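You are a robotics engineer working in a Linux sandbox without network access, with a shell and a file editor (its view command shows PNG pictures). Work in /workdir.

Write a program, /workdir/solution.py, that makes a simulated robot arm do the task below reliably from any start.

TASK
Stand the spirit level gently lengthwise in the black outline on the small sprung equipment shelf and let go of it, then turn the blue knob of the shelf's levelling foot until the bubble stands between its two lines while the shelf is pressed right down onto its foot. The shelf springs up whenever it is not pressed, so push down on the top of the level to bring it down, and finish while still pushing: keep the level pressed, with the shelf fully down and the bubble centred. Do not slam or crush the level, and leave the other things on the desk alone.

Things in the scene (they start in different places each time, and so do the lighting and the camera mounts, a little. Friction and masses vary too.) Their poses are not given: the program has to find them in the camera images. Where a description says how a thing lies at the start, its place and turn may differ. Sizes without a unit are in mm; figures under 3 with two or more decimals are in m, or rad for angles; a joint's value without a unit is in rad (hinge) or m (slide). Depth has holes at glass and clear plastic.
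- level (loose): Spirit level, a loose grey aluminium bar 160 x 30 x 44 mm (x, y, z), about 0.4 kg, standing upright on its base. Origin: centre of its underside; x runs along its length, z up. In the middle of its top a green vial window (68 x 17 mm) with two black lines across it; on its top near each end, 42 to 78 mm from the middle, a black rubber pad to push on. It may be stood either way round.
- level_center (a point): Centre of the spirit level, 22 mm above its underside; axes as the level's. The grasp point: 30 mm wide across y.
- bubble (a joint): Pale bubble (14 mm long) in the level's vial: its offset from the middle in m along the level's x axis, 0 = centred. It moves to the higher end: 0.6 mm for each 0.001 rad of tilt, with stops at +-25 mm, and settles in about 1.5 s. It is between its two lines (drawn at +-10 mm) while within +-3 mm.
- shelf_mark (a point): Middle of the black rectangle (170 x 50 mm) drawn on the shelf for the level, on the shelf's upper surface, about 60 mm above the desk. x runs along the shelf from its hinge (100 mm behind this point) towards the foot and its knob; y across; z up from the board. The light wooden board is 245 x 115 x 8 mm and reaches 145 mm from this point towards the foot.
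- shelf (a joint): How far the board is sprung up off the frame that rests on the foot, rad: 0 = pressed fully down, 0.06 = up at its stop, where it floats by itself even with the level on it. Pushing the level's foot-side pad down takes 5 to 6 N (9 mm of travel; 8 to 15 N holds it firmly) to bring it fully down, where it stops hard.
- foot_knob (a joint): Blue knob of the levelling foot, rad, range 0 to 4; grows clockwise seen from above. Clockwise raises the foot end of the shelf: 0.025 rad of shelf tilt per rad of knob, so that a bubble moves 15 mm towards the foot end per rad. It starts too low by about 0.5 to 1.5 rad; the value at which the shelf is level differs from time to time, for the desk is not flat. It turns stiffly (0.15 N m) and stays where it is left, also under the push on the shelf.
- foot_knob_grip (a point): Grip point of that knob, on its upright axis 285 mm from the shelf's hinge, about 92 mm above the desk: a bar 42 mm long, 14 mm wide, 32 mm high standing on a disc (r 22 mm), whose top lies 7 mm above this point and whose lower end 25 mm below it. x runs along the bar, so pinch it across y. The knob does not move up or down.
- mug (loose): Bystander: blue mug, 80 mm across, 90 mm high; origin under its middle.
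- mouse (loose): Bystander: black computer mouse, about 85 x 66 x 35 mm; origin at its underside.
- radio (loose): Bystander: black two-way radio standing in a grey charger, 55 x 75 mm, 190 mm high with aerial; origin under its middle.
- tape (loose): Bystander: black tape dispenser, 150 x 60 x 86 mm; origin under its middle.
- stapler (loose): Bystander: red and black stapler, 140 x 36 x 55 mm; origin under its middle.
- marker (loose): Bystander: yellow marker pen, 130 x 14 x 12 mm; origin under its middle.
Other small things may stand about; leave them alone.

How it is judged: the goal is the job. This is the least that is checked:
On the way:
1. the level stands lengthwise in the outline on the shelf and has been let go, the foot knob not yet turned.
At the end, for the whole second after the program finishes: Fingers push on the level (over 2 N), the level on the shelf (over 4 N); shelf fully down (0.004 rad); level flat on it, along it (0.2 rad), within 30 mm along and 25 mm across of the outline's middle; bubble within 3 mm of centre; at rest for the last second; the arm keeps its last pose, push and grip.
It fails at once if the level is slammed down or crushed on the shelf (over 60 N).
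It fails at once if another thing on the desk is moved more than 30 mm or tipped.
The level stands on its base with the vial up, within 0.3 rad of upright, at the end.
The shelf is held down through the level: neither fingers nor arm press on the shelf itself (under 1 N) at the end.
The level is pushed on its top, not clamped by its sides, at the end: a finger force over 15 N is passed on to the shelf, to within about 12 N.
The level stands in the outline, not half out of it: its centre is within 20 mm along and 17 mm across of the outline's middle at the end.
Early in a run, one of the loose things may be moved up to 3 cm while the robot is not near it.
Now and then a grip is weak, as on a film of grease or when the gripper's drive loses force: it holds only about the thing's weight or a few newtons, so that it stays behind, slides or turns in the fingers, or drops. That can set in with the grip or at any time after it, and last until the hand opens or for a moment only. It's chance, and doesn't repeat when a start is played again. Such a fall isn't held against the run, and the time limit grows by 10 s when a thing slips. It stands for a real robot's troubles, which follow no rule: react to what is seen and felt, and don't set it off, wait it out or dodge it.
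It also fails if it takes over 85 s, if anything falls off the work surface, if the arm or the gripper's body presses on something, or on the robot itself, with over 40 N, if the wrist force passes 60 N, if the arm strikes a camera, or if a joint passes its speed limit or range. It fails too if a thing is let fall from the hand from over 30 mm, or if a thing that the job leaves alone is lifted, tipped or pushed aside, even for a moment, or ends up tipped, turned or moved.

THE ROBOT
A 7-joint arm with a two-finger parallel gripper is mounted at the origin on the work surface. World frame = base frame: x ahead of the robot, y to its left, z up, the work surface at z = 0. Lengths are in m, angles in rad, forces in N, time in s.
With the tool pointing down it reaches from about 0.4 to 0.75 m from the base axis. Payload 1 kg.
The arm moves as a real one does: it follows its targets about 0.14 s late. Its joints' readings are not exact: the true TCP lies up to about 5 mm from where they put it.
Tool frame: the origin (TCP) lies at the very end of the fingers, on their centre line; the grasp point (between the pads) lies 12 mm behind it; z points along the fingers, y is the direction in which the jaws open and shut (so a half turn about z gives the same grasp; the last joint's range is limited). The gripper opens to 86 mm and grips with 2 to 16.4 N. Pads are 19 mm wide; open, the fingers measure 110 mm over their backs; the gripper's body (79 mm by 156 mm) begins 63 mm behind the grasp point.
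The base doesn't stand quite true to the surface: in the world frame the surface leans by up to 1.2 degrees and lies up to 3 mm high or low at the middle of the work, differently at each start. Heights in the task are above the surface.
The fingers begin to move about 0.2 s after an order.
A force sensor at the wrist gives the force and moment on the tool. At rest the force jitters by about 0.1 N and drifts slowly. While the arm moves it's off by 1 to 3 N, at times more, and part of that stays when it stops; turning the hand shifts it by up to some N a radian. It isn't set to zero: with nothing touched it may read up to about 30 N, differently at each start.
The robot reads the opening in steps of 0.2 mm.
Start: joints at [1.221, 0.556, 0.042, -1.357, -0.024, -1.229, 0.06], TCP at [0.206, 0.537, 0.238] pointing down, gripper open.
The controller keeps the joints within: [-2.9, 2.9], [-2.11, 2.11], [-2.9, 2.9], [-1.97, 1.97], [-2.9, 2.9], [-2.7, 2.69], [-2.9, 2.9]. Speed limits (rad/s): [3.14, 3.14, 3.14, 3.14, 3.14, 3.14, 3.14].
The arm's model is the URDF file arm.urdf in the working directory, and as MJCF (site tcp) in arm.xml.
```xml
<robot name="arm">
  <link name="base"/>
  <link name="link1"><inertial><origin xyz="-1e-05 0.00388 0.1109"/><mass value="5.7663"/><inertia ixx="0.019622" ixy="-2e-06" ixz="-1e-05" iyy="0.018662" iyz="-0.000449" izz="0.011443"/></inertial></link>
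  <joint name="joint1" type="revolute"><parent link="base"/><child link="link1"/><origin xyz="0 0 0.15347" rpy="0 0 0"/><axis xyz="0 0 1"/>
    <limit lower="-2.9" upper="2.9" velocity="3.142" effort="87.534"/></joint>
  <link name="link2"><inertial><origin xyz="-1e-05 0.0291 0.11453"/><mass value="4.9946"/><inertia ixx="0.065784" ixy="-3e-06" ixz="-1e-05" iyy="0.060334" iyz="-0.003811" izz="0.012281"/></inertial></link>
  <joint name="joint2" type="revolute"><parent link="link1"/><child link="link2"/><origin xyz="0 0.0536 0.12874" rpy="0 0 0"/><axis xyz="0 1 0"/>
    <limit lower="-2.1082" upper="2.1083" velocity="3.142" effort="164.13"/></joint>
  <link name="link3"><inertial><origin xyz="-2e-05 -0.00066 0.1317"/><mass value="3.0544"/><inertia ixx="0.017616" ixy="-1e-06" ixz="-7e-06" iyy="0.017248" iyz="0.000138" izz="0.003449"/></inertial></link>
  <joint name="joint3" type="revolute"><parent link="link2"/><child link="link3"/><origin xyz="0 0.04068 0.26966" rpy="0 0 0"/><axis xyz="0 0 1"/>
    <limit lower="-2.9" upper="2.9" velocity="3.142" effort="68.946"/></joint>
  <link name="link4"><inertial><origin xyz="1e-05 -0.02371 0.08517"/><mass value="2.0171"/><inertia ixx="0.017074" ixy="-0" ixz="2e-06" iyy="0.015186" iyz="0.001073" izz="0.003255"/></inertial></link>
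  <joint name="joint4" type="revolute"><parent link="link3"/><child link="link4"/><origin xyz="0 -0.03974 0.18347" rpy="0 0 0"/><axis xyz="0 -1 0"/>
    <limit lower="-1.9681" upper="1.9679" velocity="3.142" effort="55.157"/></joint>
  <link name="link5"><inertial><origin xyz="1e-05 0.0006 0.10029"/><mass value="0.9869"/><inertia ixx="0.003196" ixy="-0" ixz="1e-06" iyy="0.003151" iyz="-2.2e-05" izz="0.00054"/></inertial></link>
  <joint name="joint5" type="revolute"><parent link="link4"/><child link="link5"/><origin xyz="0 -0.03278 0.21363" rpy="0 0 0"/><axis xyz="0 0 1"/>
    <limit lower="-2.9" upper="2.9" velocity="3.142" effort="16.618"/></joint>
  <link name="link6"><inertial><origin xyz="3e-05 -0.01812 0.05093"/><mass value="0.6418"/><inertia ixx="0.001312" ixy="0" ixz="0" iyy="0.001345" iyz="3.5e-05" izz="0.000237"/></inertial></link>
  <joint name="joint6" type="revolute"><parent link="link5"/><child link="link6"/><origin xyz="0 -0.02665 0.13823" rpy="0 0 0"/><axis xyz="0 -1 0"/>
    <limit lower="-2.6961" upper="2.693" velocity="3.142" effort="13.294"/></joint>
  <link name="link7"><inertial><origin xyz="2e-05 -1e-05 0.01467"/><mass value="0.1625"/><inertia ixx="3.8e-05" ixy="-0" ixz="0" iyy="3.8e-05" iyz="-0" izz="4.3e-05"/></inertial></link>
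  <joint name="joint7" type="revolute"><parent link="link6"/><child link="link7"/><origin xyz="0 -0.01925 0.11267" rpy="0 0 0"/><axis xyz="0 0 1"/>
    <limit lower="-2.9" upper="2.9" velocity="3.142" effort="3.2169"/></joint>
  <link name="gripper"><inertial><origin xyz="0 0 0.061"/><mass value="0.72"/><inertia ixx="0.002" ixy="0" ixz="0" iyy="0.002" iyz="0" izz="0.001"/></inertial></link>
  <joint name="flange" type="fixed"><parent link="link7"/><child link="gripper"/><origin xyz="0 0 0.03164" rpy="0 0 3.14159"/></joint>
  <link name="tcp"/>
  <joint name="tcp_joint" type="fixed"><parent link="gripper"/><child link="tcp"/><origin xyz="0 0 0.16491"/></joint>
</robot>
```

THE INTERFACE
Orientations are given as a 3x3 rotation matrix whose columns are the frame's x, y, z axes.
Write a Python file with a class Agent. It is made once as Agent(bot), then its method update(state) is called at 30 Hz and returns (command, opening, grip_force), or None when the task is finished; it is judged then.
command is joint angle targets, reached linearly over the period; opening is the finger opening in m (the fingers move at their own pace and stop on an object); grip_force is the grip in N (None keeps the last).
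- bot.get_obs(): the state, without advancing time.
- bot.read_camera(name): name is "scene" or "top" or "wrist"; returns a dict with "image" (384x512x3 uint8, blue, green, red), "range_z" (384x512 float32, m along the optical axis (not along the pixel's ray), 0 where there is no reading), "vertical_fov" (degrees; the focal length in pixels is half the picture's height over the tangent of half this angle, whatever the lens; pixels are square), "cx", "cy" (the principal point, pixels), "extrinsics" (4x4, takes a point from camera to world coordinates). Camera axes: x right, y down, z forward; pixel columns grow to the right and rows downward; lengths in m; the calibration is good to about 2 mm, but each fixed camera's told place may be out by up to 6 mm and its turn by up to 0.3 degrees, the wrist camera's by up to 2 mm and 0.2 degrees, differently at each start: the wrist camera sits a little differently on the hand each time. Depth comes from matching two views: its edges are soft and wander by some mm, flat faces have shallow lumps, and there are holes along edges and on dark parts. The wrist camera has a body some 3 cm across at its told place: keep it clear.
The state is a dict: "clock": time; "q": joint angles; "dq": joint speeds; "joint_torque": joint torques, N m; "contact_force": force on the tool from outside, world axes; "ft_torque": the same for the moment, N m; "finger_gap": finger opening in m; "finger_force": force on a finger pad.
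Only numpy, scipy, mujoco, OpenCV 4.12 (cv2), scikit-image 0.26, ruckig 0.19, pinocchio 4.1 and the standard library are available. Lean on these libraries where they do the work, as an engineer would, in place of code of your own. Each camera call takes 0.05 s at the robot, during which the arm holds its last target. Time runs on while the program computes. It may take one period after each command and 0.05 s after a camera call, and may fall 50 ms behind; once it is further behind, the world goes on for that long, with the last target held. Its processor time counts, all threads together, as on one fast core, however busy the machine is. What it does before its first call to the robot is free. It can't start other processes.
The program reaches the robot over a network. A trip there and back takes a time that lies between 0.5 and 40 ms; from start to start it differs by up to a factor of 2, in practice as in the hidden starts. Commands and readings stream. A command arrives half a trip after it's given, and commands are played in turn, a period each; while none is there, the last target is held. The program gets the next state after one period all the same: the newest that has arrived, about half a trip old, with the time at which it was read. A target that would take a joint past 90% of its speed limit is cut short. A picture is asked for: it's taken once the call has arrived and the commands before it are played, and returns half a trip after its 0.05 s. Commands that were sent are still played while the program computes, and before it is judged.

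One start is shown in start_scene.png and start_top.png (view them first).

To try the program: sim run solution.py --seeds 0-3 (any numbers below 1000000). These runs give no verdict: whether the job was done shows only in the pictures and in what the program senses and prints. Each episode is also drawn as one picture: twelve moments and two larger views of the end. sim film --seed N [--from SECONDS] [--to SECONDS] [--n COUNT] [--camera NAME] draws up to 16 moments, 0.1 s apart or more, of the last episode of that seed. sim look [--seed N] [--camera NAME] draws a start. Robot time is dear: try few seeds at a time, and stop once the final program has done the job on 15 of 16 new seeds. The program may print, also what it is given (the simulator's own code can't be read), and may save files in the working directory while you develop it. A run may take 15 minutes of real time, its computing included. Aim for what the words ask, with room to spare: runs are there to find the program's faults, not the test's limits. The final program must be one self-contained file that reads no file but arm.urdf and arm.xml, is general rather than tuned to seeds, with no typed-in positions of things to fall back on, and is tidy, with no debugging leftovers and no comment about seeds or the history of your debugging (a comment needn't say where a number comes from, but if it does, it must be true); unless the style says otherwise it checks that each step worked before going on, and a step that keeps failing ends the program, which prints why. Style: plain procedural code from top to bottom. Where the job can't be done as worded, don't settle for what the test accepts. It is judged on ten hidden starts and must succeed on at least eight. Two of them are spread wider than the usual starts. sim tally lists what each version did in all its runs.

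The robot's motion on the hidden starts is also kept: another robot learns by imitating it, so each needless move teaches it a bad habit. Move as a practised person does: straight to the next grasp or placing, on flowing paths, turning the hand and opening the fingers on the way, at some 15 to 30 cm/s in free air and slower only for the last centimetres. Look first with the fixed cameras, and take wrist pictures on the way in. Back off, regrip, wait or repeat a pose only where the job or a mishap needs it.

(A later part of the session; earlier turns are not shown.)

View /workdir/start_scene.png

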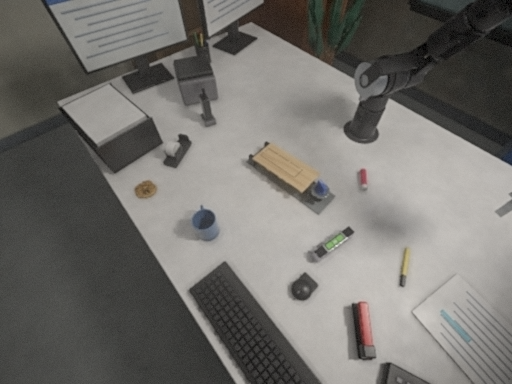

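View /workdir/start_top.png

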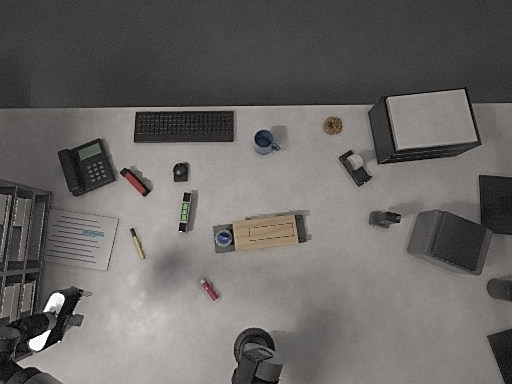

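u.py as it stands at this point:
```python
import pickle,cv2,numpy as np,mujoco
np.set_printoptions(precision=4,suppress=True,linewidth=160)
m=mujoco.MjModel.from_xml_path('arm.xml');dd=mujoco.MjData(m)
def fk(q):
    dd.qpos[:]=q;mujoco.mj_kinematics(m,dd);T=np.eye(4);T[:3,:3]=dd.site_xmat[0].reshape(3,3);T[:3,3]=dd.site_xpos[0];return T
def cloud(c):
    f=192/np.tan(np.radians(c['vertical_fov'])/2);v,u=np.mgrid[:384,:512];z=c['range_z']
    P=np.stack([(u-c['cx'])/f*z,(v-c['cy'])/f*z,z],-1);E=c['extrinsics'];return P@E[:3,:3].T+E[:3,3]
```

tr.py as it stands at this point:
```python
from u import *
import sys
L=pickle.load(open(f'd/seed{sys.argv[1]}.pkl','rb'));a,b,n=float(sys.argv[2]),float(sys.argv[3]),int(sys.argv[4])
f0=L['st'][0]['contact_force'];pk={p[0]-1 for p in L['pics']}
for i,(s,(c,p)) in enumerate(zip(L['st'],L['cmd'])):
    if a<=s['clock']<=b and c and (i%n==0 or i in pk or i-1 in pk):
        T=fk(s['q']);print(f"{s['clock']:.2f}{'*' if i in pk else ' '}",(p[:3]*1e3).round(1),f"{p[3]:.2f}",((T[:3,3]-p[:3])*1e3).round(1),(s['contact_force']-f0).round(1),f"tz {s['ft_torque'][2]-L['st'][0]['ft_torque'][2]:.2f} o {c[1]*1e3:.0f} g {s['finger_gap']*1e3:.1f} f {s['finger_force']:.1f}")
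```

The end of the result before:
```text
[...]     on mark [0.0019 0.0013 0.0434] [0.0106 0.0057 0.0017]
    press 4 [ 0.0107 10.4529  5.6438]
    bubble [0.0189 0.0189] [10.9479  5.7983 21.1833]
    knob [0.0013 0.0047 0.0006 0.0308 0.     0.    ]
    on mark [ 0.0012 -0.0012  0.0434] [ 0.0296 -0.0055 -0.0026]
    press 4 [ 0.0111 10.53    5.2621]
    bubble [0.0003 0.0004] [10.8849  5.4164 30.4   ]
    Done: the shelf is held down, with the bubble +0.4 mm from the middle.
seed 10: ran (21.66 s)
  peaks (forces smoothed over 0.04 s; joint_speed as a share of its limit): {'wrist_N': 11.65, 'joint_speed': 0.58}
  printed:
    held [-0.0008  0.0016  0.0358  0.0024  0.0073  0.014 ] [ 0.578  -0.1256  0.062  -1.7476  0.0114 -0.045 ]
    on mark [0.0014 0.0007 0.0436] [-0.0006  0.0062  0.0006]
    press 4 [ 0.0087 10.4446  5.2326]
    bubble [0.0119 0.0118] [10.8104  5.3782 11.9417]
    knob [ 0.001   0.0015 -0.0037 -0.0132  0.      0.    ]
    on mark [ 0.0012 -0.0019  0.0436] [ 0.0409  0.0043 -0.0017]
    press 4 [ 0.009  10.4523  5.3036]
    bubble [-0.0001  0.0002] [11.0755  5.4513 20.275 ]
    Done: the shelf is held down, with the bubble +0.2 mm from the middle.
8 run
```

```bash
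cd /workdir; python3 - <<'E'
from u import *
ims=[pickle.load(open(f'd/seed{s}.pkl','rb'))['pics'][3][2]['image'] for s in (3,7,8,9,4,6)]
cv2.imwrite('d/p.png',np.vstack([np.hstack(ims[:3]),np.hstack(ims[3:])]))
E
python3 tr.py 5 4.6 15 2
```

View /workdir/d/p.png

```text
4.66  [531.8 162.4 133.2] 0.52 [-28.5  34.9  -3.9] [ 1.   0.7 -3.9] tz -0.03 o 0 g 29.9 f 16.4
4.72  [539.5 151.  133. ] 0.38 [-29.7  36.6  -1. ] [-0.4  0.5 -2.4] tz -0.07 o 0 g 29.9 f 16.4
4.79  [547.3 139.6 132.8] 0.25 [-28.4  37.8   1.1] [-0.4  0.2 -2.8] tz -0.12 o 0 g 29.9 f 16.4
4.86  [555.  128.2 132.6] 0.12 [-28.8  37.9   1. ] [-0.5  1.3 -2.3] tz -0.18 o 0 g 29.9 f 16.4
4.92  [562.7 116.8 132.4] -0.02 [-29.5  37.7   0.6] [ 0.1  0.8 -4.3] tz -0.26 o 0 g 29.9 f 16.4
4.99  [570.5 105.4 132.2] -0.15 [-29.3  38.    0.6] [-0.4  0.4 -3.7] tz -0.34 o 0 g 29.9 f 16.4
5.06  [578.2  94.  132. ] -0.28 [-29.2  38.2   0.6] [ 0.8  0.9 -2.8] tz -0.44 o 0 g 29.9 f 16.4
5.12  [586.   82.6 131.8] -0.42 [-29.2  38.2   0.5] [ 1.9  0.6 -2.4] tz -0.54 o 0 g 29.9 f 16.4
5.19  [593.7  71.1 131.6] -0.55 [-29.2  38.4   0.4] [ 1.8 -0.1 -2.7] tz -0.65 o 0 g 29.9 f 16.4
5.26  [601.5  59.7 131.4] -0.68 [-29.2  38.6   0.3] [ 1.5 -0.1 -2.8] tz -0.77 o 0 g 29.9 f 16.4
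5.33  [609.2  48.3 131.2] -0.82 [-29.1  38.7   0.2] [ 1.9  0.2 -3.1] tz -0.88 o 0 g 29.9 f 16.4
5.39  [617.   36.9 131. ] -0.95 [-29.1  38.9   0.1] [ 1.4  0.4 -4.3] tz -1.00 o 0 g 29.9 f 16.4
5.46  [624.7  25.5 130.7] -1.08 [-29.  39.   0.] [ 1.1  0.6 -4.2] tz -1.11 o 0 g 29.9 f 16.4
5.53  [632.5  14.1 130.5] -1.22 [-29.   39.2  -0.1] [ 1.5 -0.3 -3.3] tz -1.21 o 0 g 29.9 f 16.4
5.59  [640.1   2.9 130.3] -1.35 [-28.8  39.2  -0.2] [ 2.2  0.  -3.6] tz -1.33 o 0 g 29.9 f 16.4
5.66  [646.9  -7.2 130.1] -1.46 [-27.9  38.   -0.3] [ 0.1 -0.9 -3.5] tz -1.42 o 0 g 29.9 f 16.4
5.72  [652.4 -15.2 130. ] -1.56 [-25.5  34.8  -0.5] [ 1.6  0.9 -2.5] tz -1.52 o 0 g 29.9 f 16.4
5.79  [656.3 -21.  129.9] -1.63 [-21.8  29.4  -0.8] [ 1.3 -1.2 -2.2] tz -1.58 o 0 g 29.9 f 16.4
5.86  [658.7 -24.5 129.8] -1.67 [-17.4  22.5  -1.2] [ 1.1 -1.6 -1.8] tz -1.64 o 0 g 29.9 f 16.4
5.89* [659.3 -25.4 129.8] -1.68 [-15.1  18.8  -1.4] [ 0.8 -1.7 -2.5] tz -1.68 o 0 g 29.9 f 16.4
6.02  [659.6 -26.1 129.6] -1.68 [-7.8  7.7 -2. ] [ 1.3 -1.5 -3.4] tz -1.73 o 0 g 29.9 f 16.4
6.08  [659.5 -28.1 128.2] -1.69 [-6.3  7.1 -0.8] [ 1.2 -1.7 -3.2] tz -1.73 o 0 g 29.9 f 16.4
6.15  [659.  -32.5 124.7] -1.68 [-4.9 11.5  3. ] [ 0.  -0.7 -2.9] tz -1.72 o 0 g 29.9 f 16.4
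6.22  [658.  -39.5 119.1] -1.68 [-1.5 18.   9. ] [ 1.  -0.4 -2.7] tz -1.74 o 0 g 29.9 f 16.4
6.28  [657.  -47.6 112.6] -1.68 [ 0.3 23.4 15. ] [ 0.7 -0.2 -2.2] tz -1.74 o 0 g 29.9 f 16.4
6.35  [655.9 -55.9 106. ] -1.68 [ 1.6 26.8 18.7] [ 0.3 -0.8 -3. ] tz -1.75 o 0 g 29.9 f 16.4
6.42  [654.8 -64.2  99.3] -1.68 [ 5.  28.2 21.1] [ 1.6  0.  -2.7] tz -1.74 o 0 g 29.9 f 16.4
6.48  [653.7 -72.4  92.8] -1.68 [ 5.9 27.1 22.2] [ 1.8 -1.5 -2.5] tz -1.76 o 0 g 29.9 f 16.4
6.55  [652.8 -79.6  87.1] -1.68 [ 4.6 24.7 20.5] [ 0.6 -1.3 -3.3] tz -1.74 o 0 g 29.9 f 16.4
6.62  [652.2 -84.3  83.3] -1.68 [ 3.  20.3 16.6] [ 0.9 -0.6 -3.7] tz -1.74 o 0 g 29.9 f 16.4
6.68  [651.9 -86.2  81.5] -1.68 [ 1.9 13.8 11.8] [ 0.7 -0.6 -3.2] tz -1.74 o 0 g 29.9 f 16.4
6.75  [651.9 -86.4  79.4] -1.68 [0.9 6.8 8.3] [ 1.1 -2.4 -3.2] tz -1.74 o 0 g 29.9 f 16.4
6.82  [651.9 -86.3  76.7] -1.68 [-0.2  1.5  7. ] [ 0.4 -1.7 -3.5] tz -1.73 o 0 g 29.9 f 16.4
6.88  [651.9 -86.2  74. ] -1.68 [-0.3 -0.9  7.5] [ 0.6 -1.4 -3.4] tz -1.72 o 0 g 29.9 f 16.4
6.95  [651.8 -86.1  71.4] -1.68 [ 0.6 -0.6  8.5] [ 1.2 -0.7 -3. ] tz -1.73 o 0 g 29.9 f 16.4
7.02  [651.8 -86.   68.7] -1.68 [0.8 0.4 8.8] [ 1.1 -0.6 -3. ] tz -1.73 o 0 g 29.9 f 16.4
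7.08  [651.8 -85.9  66.9] -1.68 [ 0.4 -0.1  7.8] [ 0.4 -1.  -3.1] tz -1.74 o 0 g 29.9 f 16.4
7.15  [651.8 -85.9  66.3] -1.68 [-0.1 -1.1  5.5] [ 0.2 -1.4 -2.8] tz -1.73 o 0 g 29.9 f 16.4
7.22  [651.8 -85.9  65.8] -1.68 [-0.1 -0.8  3.4] [ 0.7 -1.5 -2.9] tz -1.73 o 0 g 29.9 f 16.4
7.28  [651.8 -85.9  65.3] -1.68 [-0.2  0.2  1.9] [ 0.6 -1.  -3.2] tz -1.73 o 0 g 29.9 f 16.4
7.35  [651.8 -85.9  64.7] -1.68 [-0.  -0.1  2. ] [ 0.6 -0.4 -2.6] tz -1.72 o 0 g 29.9 f 16.4
7.42  [651.8 -85.8  64.2] -1.68 [ 0.4 -1.1  2.3] [ 0.6 -0.7 -0.2] tz -1.73 o 0 g 29.9 f 16.4
7.48  [651.8 -85.8  63.7] -1.68 [ 0.5 -1.1  2.9] [ 0.4 -1.4  0.4] tz -1.73 o 0 g 29.9 f 16.4
7.55  [651.8 -85.8  63.4] -1.68 [ 0.6 -1.1  3.1] [-0.1 -0.6  2. ] tz -1.72 o 56 g 29.9 f 16.4
7.62  [651.8 -85.8  63.4] -1.68 [ 0.7 -1.1  3.1] [-0.7 -1.1  4.2] tz -1.74 o 56 g 29.9 f 16.4
7.68  [651.8 -85.8  63.4] -1.68 [ 0.7 -1.1  2.9] [-1.2 -0.1  5.9] tz -1.74 o 56 g 29.9 f 16.4
7.75  [651.8 -85.8  63.4] -1.68 [ 0.7 -1.   2.7] [-1.  -0.1  6.7] tz -1.76 o 56 g 29.9 f 16.4
7.82  [651.8 -85.8  63.4] -1.68 [ 1.2 -1.2  2.4] [ 0.  -1.3  0.8] tz -1.74 o 56 g 31.3 f 0.0
7.88  [651.8 -85.8  63.7] -1.68 [ 0.9 -1.3  0. ] [ 1.6 -1.2  0.4] tz -1.73 o 56 g 39.8 f 0.0
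7.95  [651.8 -85.9  65.9] -1.68 [ 0.1 -1.  -2.9] [ 0.6 -0.9  0.4] tz -1.72 o 56 g 50.5 f 0.0
8.02  [651.8 -86.1  71.6] -1.68 [ 0.3 -0.5 -8.3] [ 0.9 -0.6  0.7] tz -1.73 o 56 g 54.6 f 0.0
8.08  [651.9 -86.5  80.6] -1.68 [  0.3  -0.4 -17.4] [ 1.1 -1.1  0.7] tz -1.73 o 56 g 55.6 f 0.0
8.15  [651.9 -86.9  91.1] -1.68 [ -1.6   0.  -27.9] [ 1.2 -1.5  0.6] tz -1.73 o 56 g 55.8 f 0.0
8.22  [652.  -87.2 101.5] -1.68 [ -5.2   1.3 -36.9] [ 0.5 -1.2 -1.6] tz -1.72 o 56 g 55.8 f 0.0
8.28  [652.  -87.6 110.1] -1.68 [ -5.9   1.9 -37.8] [ 0.2 -0.8 -1.2] tz -1.71 o 56 g 55.8 f 0.0
8.35  [652.1 -87.8 115.3] -1.68 [ -2.6   1.5 -29.6] [ 1.5 -0.9  0.5] tz -1.73 o 56 g 55.8 f 0.0
8.42  [652.1 -87.8 117.2] -1.68 [ -0.4   1.  -18.4] [ 1.  -1.   0.4] tz -1.73 o 56 g 55.8 f 0.0
8.48  [652.1 -87.2 117.4] -1.66 [ 0.5  0.5 -9.1] [ 0.9 -1.   1.4] tz -1.73 o 0 g 55.8 f 0.0
8.55  [652.3 -85.8 117.6] -1.63 [ 0.5 -0.9 -3.6] [ 1.2 -0.4  1.1] tz -1.73 o 0 g 55.8 f 0.0
8.62  [652.5 -83.4 118. ] -1.56 [-0.1 -3.5 -1.7] [ 0.8 -0.5  0.8] tz -1.74 o 0 g 55.8 f 0.0
8.68  [652.9 -80.  118.5] -1.47 [-1.1 -6.8 -1.9] [ 1.2 -1.3  0.1] tz -1.73 o 0 g 55.8 f 0.0
8.75  [653.4 -75.7 119.1] -1.35 [ -1.9 -11.1  -2.5] [ 1.4 -1.1  0.4] tz -1.72 o 0 g 54.6 f 0.0
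8.82  [653.9 -70.8 119.8] -1.22 [ -2.3 -15.7  -2.7] [ 0.7 -1.3  0.8] tz -1.69 o 0 g 45.9 f 0.0
8.88  [654.4 -65.8 120.5] -1.09 [ -2.3 -18.1  -2.6] [ 0.7 -1.1  1.2] tz -1.66 o 0 g 34.6 f 0.0
8.95  [655.  -60.8 121.2] -0.96 [ -2.  -18.4  -2.6] [ 0.9 -0.4  1. ] tz -1.61 o 0 g 22.9 f 0.0
9.02  [655.5 -55.9 121.9] -0.82 [ -1.7 -18.4  -2.4] [ 0.4 -0.5  0.7] tz -1.54 o 0 g 10.7 f 0.0
9.08  [656.  -50.9 122.6] -0.69 [ -1.4 -18.7  -2.1] [ 0.2 -1.2  1.5] tz -1.47 o 0 g 2.7 f 0.0
9.15  [656.6 -45.9 123.3] -0.56 [ -1.3 -18.8  -2. ] [ 0.9 -0.9  1.6] tz -1.37 o 0 g 0.6 f 0.0
9.22  [657.1 -41.1 124. ] -0.43 [ -1.1 -18.5  -2. ] [ 0.5 -0.5  0.4] tz -1.27 o 0 g 0.4 f 0.0
9.28  [657.5 -36.8 124.6] -0.31 [ -0.9 -17.7  -1.9] [ 0.3 -0.8  0.6] tz -1.15 o 0 g 0.4 f 0.0
9.35  [657.9 -33.5 125.1] -0.22 [ -0.7 -16.2  -1.7] [1.9 0.2 0.9] tz -1.06 o 0 g 0.4 f 0.0
9.42  [658.1 -31.1 125.4] -0.16 [ -0.7 -13.6  -1.5] [0.6 0.4 0.4] tz -0.94 o 0 g 0.4 f 0.0
9.48  [658.3 -29.8 125.6] -0.12 [ -0.5 -10.5  -1.2] [ 0.4 -0.5  0.5] tz -0.83 o 0 g 0.4 f 0.0
9.52* [658.3 -29.5 125.7] -0.11 [-0.5 -8.9 -1.1] [ 1.  -0.7  0.4] tz -0.79 o 0 g 0.4 f 0.0
9.64  [658.3 -29.3 125.7] -0.11 [-0.4 -4.3 -0.7] [ 1.  -0.4  0.8] tz -0.68 o 0 g 0.4 f 0.0
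9.71  [658.6 -29.3 124.7] -0.11 [-0.5 -3.3  0.4] [1.3 0.  0.8] tz -0.68 o 0 g 0.4 f 0.0
9.78  [659.2 -29.3 121.3] -0.11 [-1.3 -3.3  3.8] [ 0.9 -0.7  0.6] tz -0.66 o 0 g 0.4 f 0.0
9.84  [660.2 -29.3 116.4] -0.11 [-2.1 -2.9  8.7] [ 0.7 -0.5  0.7] tz -0.65 o 0 g 0.4 f 0.0
9.91  [661.1 -29.4 111.9] -0.11 [-3.  -1.9 13.2] [ 0.7 -0.1  0.6] tz -0.64 o 0 g 0.4 f 0.0
9.97  [661.5 -29.4 109.4] -0.12 [-1.8 -1.2 15.6] [0.7 0.  1.1] tz -0.65 o 0 g 0.4 f 0.0
10.04  [661.6 -29.3 108.7] -0.12 [ 0.3 -1.2 14.2] [ 1.  -0.3  2.2] tz -0.65 o 0 g 0.4 f 0.0
10.11  [661.7 -28.8 106.9] -0.12 [-0.  -1.4 10. ] [ 1.3 -0.1  0.6] tz -0.66 o 0 g 0.4 f 0.0
10.18  [661.7 -28.  104.4] -0.12 [ 0.  -2.   8.1] [ 0.7 -0.3  0.5] tz -0.64 o 0 g 0.4 f 0.0
10.24  [661.8 -27.3 101.8] -0.12 [ 0.9 -2.7  9.1] [ 0.7 -0.5  0.6] tz -0.65 o 0 g 0.4 f 0.0
10.31  [661.8 -26.5  99.4] -0.12 [ 1.7 -2.9 10. ] [ 0.9 -0.3  1. ] tz -0.65 o 0 g 0.4 f 0.0
10.38  [661.9 -26.2  98.2] -0.12 [ 2.1 -2.4  8.7] [ 0.9 -0.4  0.9] tz -0.66 o 0 g 0.4 f 0.0
10.44  [661.9 -26.2  98.1] -0.12 [ 2.  -1.5  6.2] [0.6 0.4 3.8] tz -0.64 o 0 g 0.4 f 1.6
10.51  [661.9 -26.1  97.8] -0.12 [ 2.  -1.   4.9] [0.6 0.2 4.5] tz -0.66 o 0 g 0.4 f 1.9
10.57  [661.9 -25.9  97.4] -0.12 [ 1.9 -0.3  3.5] [1.3 0.2 4.5] tz -0.66 o 0 g 0.4 f 2.1
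10.64  [661.9 -25.8  97. ] -0.12 [ 1.9 -0.1  3.1] [1.4 0.5 5.1] tz -0.65 o 0 g 0.4 f 2.3
10.71  [661.9 -25.7  96.7] -0.12 [ 1.9 -0.1  3. ] [1.5 0.8 5.8] tz -0.65 o 0 g 0.4 f 2.4
10.78  [661.9 -25.6  96.4] -0.12 [ 1.9 -0.   2.9] [1.7 0.6 5.7] tz -0.64 o 0 g 0.4 f 2.5
10.84  [661.9 -25.5  96.1] -0.12 [1.9 0.  2.9] [1.5 0.8 6. ] tz -0.65 o 0 g 0.4 f 2.5
10.91  [661.9 -25.5  95.8] -0.12 [1.9 0.  2.9] [1.2 0.8 6. ] tz -0.65 o 0 g 0.4 f 2.6
10.97  [661.9 -25.4  95.5] -0.12 [1.9 0.  2.9] [1.6 1.  6.1] tz -0.65 o 0 g 0.4 f 2.6
11.04  [661.9 -25.3  95.2] -0.12 [1.9 0.1 2.9] [1.5 1.  6.5] tz -0.66 o 0 g 0.4 f 2.7
11.11  [661.9 -25.2  94.9] -0.12 [2.  0.1 3. ] [1.5 1.  6.2] tz -0.65 o 0 g 0.4 f 2.7
11.18  [662.  -25.1  94.6] -0.12 [2.  0.1 3. ] [1.4 1.  6.1] tz -0.65 o 0 g 0.4 f 2.7
11.24  [662.  -25.   94.3] -0.12 [2.  0.1 3. ] [1.8 1.  6.1] tz -0.65 o 0 g 0.4 f 2.8
11.31  [662.  -24.9  94. ] -0.12 [2.  0.1 3. ] [1.6 1.  6.3] tz -0.66 o 0 g 0.4 f 2.8
11.38  [662.  -24.8  93.7] -0.12 [2.  0.1 3.1] [1.5 1.1 6.1] tz -0.65 o 0 g 0.4 f 2.8
11.44  [662.  -24.8  93.4] -0.12 [2.  0.1 3.1] [1.6 1.1 6.4] tz -0.65 o 0 g 0.4 f 2.9
11.51  [662.  -24.7  93.2] -0.12 [2.  0.2 3.1] [1.4 1.1 6.4] tz -0.65 o 0 g 0.4 f 2.9
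11.57  [662.  -24.6  92.9] -0.12 [2.1 0.1 3.2] [1.4 1.  7. ] tz -0.66 o 0 g 0.4 f 3.2
11.64  [662.  -24.5  92.7] -0.12 [2.1 0.  3.4] [1.1 1.2 8. ] tz -0.66 o 0 g 0.4 f 3.6
11.71  [662.  -24.5  92.4] -0.12 [ 2.2 -0.   3.6] [0.9 1.  8.3] tz -0.65 o 0 g 0.4 f 3.8
11.78  [662.  -24.4  92.2] -0.12 [ 2.2 -0.1  3.8] [0.7 1.  8.7] tz -0.65 o 0 g 0.4 f 4.0
11.84  [662.  -24.3  92.1] -0.12 [ 2.3 -0.1  3.9] [0.7 0.9 9.3] tz -0.65 o 0 g 0.4 f 4.3
11.91  [662.  -24.3  91.9] -0.12 [ 2.3 -0.2  4.1] [0.3 0.7 9.6] tz -0.65 o 0 g 0.4 f 4.5
11.97  [662.  -24.3  91.8] -0.12 [ 2.3 -0.2  4.2] [ 0.5  1.  10.2] tz -0.65 o 0 g 0.4 f 4.7
12.04  [662.  -24.2  91.7] -0.12 [ 2.4 -0.3  4.3] [ 0.2  0.9 10.2] tz -0.65 o 0 g 0.4 f 4.8
12.11  [662.  -24.2  91.6] -0.12 [ 2.4 -0.3  4.4] [ 0.4  0.9 10.7] tz -0.65 o 0 g 0.4 f 5.0
12.18  [662.  -24.2  91.5] -0.12 [ 2.4 -0.3  4.4] [ 0.2  0.7 10.9] tz -0.66 o 0 g 0.4 f 5.1
12.24  [662.  -24.2  91.4] -0.12 [ 2.4 -0.3  4.5] [-0.1  0.8 11.2] tz -0.66 o 0 g 0.4 f 5.2
12.31  [662.  -24.1  91.4] -0.12 [ 2.5 -0.4  4.5] [ 0.2  0.8 11.2] tz -0.65 o 0 g 0.4 f 5.3
12.38  [662.  -24.1  91.3] -0.12 [ 2.5 -0.4  4.6] [-0.2  0.7 11.4] tz -0.65 o 0 g 0.4 f 5.4
12.44  [662.  -24.1  91.3] -0.12 [ 2.5 -0.4  4.6] [-0.1  0.8 11.6] tz -0.65 o 0 g 0.4 f 5.4
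12.51  [662.  -24.1  91.3] -0.12 [ 2.5 -0.4  4.6] [-0.4  0.8 11.6] tz -0.65 o 0 g 0.4 f 5.5
12.57  [662.  -24.1  91.3] -0.12 [ 2.5 -0.4  4.6] [-0.5  0.8 11.7] tz -0.65 o 0 g 0.4 f 5.5
12.61* [662.  -24.1  91.3] -0.12 [ 2.5 -0.4  4.6] [-0.2  0.9 11.6] tz -0.66 o 0 g 0.4 f 5.5
12.74  [662.  -24.1  91.3] -0.12 [ 2.5 -0.4  4.6] [-0.3  0.9 11.8] tz -0.64 o 0 g 0.4 f 5.5
12.81  [662.  -24.1  91.3] -0.12 [ 2.5 -0.4  4.6] [-0.3  0.8 11.9] tz -0.65 o 0 g 0.4 f 5.6
12.88  [662.  -24.1  91.3] -0.12 [ 2.5 -0.4  4.6] [-0.3  0.8 11.7] tz -0.65 o 0 g 0.4 f 5.6
12.91* [662.  -24.1  91.3] -0.12 [ 2.5 -0.4  4.5] [-0.1  0.8 11.5] tz -0.65 o 0 g 0.4 f 5.6
13.04  [662.  -24.2  91.6] -0.12 [ 2.5 -0.3  4.3] [-0.3  0.9 11.7] tz -0.65 o 0 g 0.4 f 5.5
13.11  [662.  -24.7  93.4] -0.12 [2.6 0.3 2.5] [-0.4  0.6 11.7] tz -0.65 o 0 g 0.4 f 5.6
13.18  [661.9 -25.5  95.9] -0.12 [ 2.6  1.  -0. ] [-0.2  0.5 11.7] tz -0.65 o 0 g 0.4 f 5.6
13.24  [661.9 -26.3  98.5] -0.12 [ 2.7  1.8 -2.6] [-0.3  0.7 11.8] tz -0.65 o 0 g 0.4 f 5.6
13.31  [661.8 -27.  101. ] -0.12 [ 2.6  2.6 -5.1] [ 0.3  0.6 11.2] tz -0.65 o 0 g 0.4 f 5.4
13.38  [661.8 -27.8 103.5] -0.12 [ 2.2  3.4 -7.6] [ 1.4  0.8 10.6] tz -0.65 o 0 g 0.4 f 5.0
13.44  [661.7 -28.2 105. ] -0.12 [ 1.8  3.9 -9. ] [ 2.8  0.4 10. ] tz -0.63 o 0 g 0.4 f 4.7
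13.51  [661.7 -28.3 105.4] -0.12 [ 0.8  3.9 -9.2] [ 3.2 -0.2  6.2] tz -0.63 o 0 g 0.4 f 2.7
13.57  [661.7 -28.3 107.6] -0.12 [ -0.8   3.7 -10.7] [ 2.3 -0.2  5.4] tz -0.62 o 0 g 0.4 f 2.5
13.64  [661.7 -28.3 112.2] -0.12 [ -0.9   3.2 -13.9] [ 2.6 -0.7  5.3] tz -0.62 o 0 g 0.4 f 2.3
13.71  [661.7 -28.3 117.6] -0.12 [ -1.    2.8 -18.2] [ 2.8 -0.6  4.4] tz -0.62 o 0 g 0.4 f 2.1
13.78  [661.7 -28.  121.8] -0.11 [ -2.5   2.4 -20.8] [ 2.4 -1.   3.3] tz -0.63 o 42 g 0.4 f 1.6
13.84  [661.9 -26.5 123.6] -0.10 [ -4.2   0.1 -18.5] [ 1.2 -1.8  2. ] tz -0.63 o 42 g 0.4 f 0.9
13.91  [662.3 -22.3 123.8] -0.06 [ -4.5  -4.3 -13. ] [ 0.8 -0.5  0.5] tz -0.63 o 42 g 0.4 f 0.0
13.97  [663.  -15.3 123.8] 0.00 [ -3.6 -11.   -7.2] [ 1.  -0.1  0.7] tz -0.63 o 42 g 0.4 f 0.0
14.04  [664.   -5.3 123.9] 0.09 [ -3.1 -20.7  -3.2] [1.  0.1 0.5] tz -0.62 o 42 g 5.6 f 0.0
14.11  [665.2   7.3 124. ] 0.21 [ -4.  -32.9  -1.9] [ 0.2 -0.8  0.8] tz -0.59 o 42 g 15.9 f 0.0
14.18  [666.7  21.4 124. ] 0.34 [ -5.2 -41.9  -2. ] [ 0.3 -0.3  0.6] tz -0.54 o 42 g 27.6 f 0.0
14.24  [668.1  35.9 124.1] 0.47 [ -5.6 -46.2  -0.9] [ 1.7 -0.2 -0.1] tz -0.47 o 42 g 37.9 f 0.0
14.31  [669.5  50.4 124.2] 0.61 [ -5.  -48.1   1. ] [1.3 0.2 0.7] tz -0.40 o 42 g 41.0 f 0.0
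14.38  [670.9  64.6 124.3] 0.74 [ -4.6 -48.6   2.9] [ 1.1 -1.  -0.2] tz -0.32 o 42 g 41.8 f 0.0
14.44  [672.2  77.1 124.4] 0.85 [ -3.6 -46.7   4.3] [ 1.8 -0.2  1.3] tz -0.23 o 42 g 42.0 f 0.0
14.51  [673.1  86.9 124.4] 0.94 [ -3.4 -41.7   4.1] [0.7 0.3 0.6] tz -0.17 o 42 g 42.0 f 0.0
14.57  [673.8  93.8 124.4] 1.01 [ -2.8 -34.4   3.9] [ 1.5 -0.5  1.3] tz -0.11 o 42 g 42.0 f 0.0
14.64  [674.2  97.8 124.5] 1.04 [ -2.  -25.5   3.9] [0.9 0.2 1. ] tz -0.07 o 42 g 42.0 f 0.0
14.68* [674.3  98.8 124.4] 1.05 [ -1.6 -21.    3.9] [0.7 0.3 1.1] tz -0.04 o 42 g 42.0 f 0.0
14.80  [674.4  99.4 124.2] 1.06 [-0.5 -7.5  4. ] [0.3 0.1 0.4] tz -0.03 o 42 g 42.0 f 0.0
14.87  [674.6 100.6 122.5] 1.07 [-0.5 -5.7  5.7] [0.4 0.3 0.9] tz -0.03 o 42 g 42.0 f 0.0
14.93  [675.  102.3 117.5] 1.10 [-0.5 -7.2 10.6] [ 0.  -0.5  0.9] tz -0.02 o 42 g 42.0 f 0.0
15.00  [675.4 104.2 109.4] 1.13 [-0.4 -8.4 17.7] [ 0.8 -0.3  1. ] tz -0.02 o 42 g 42.0 f 0.0
```

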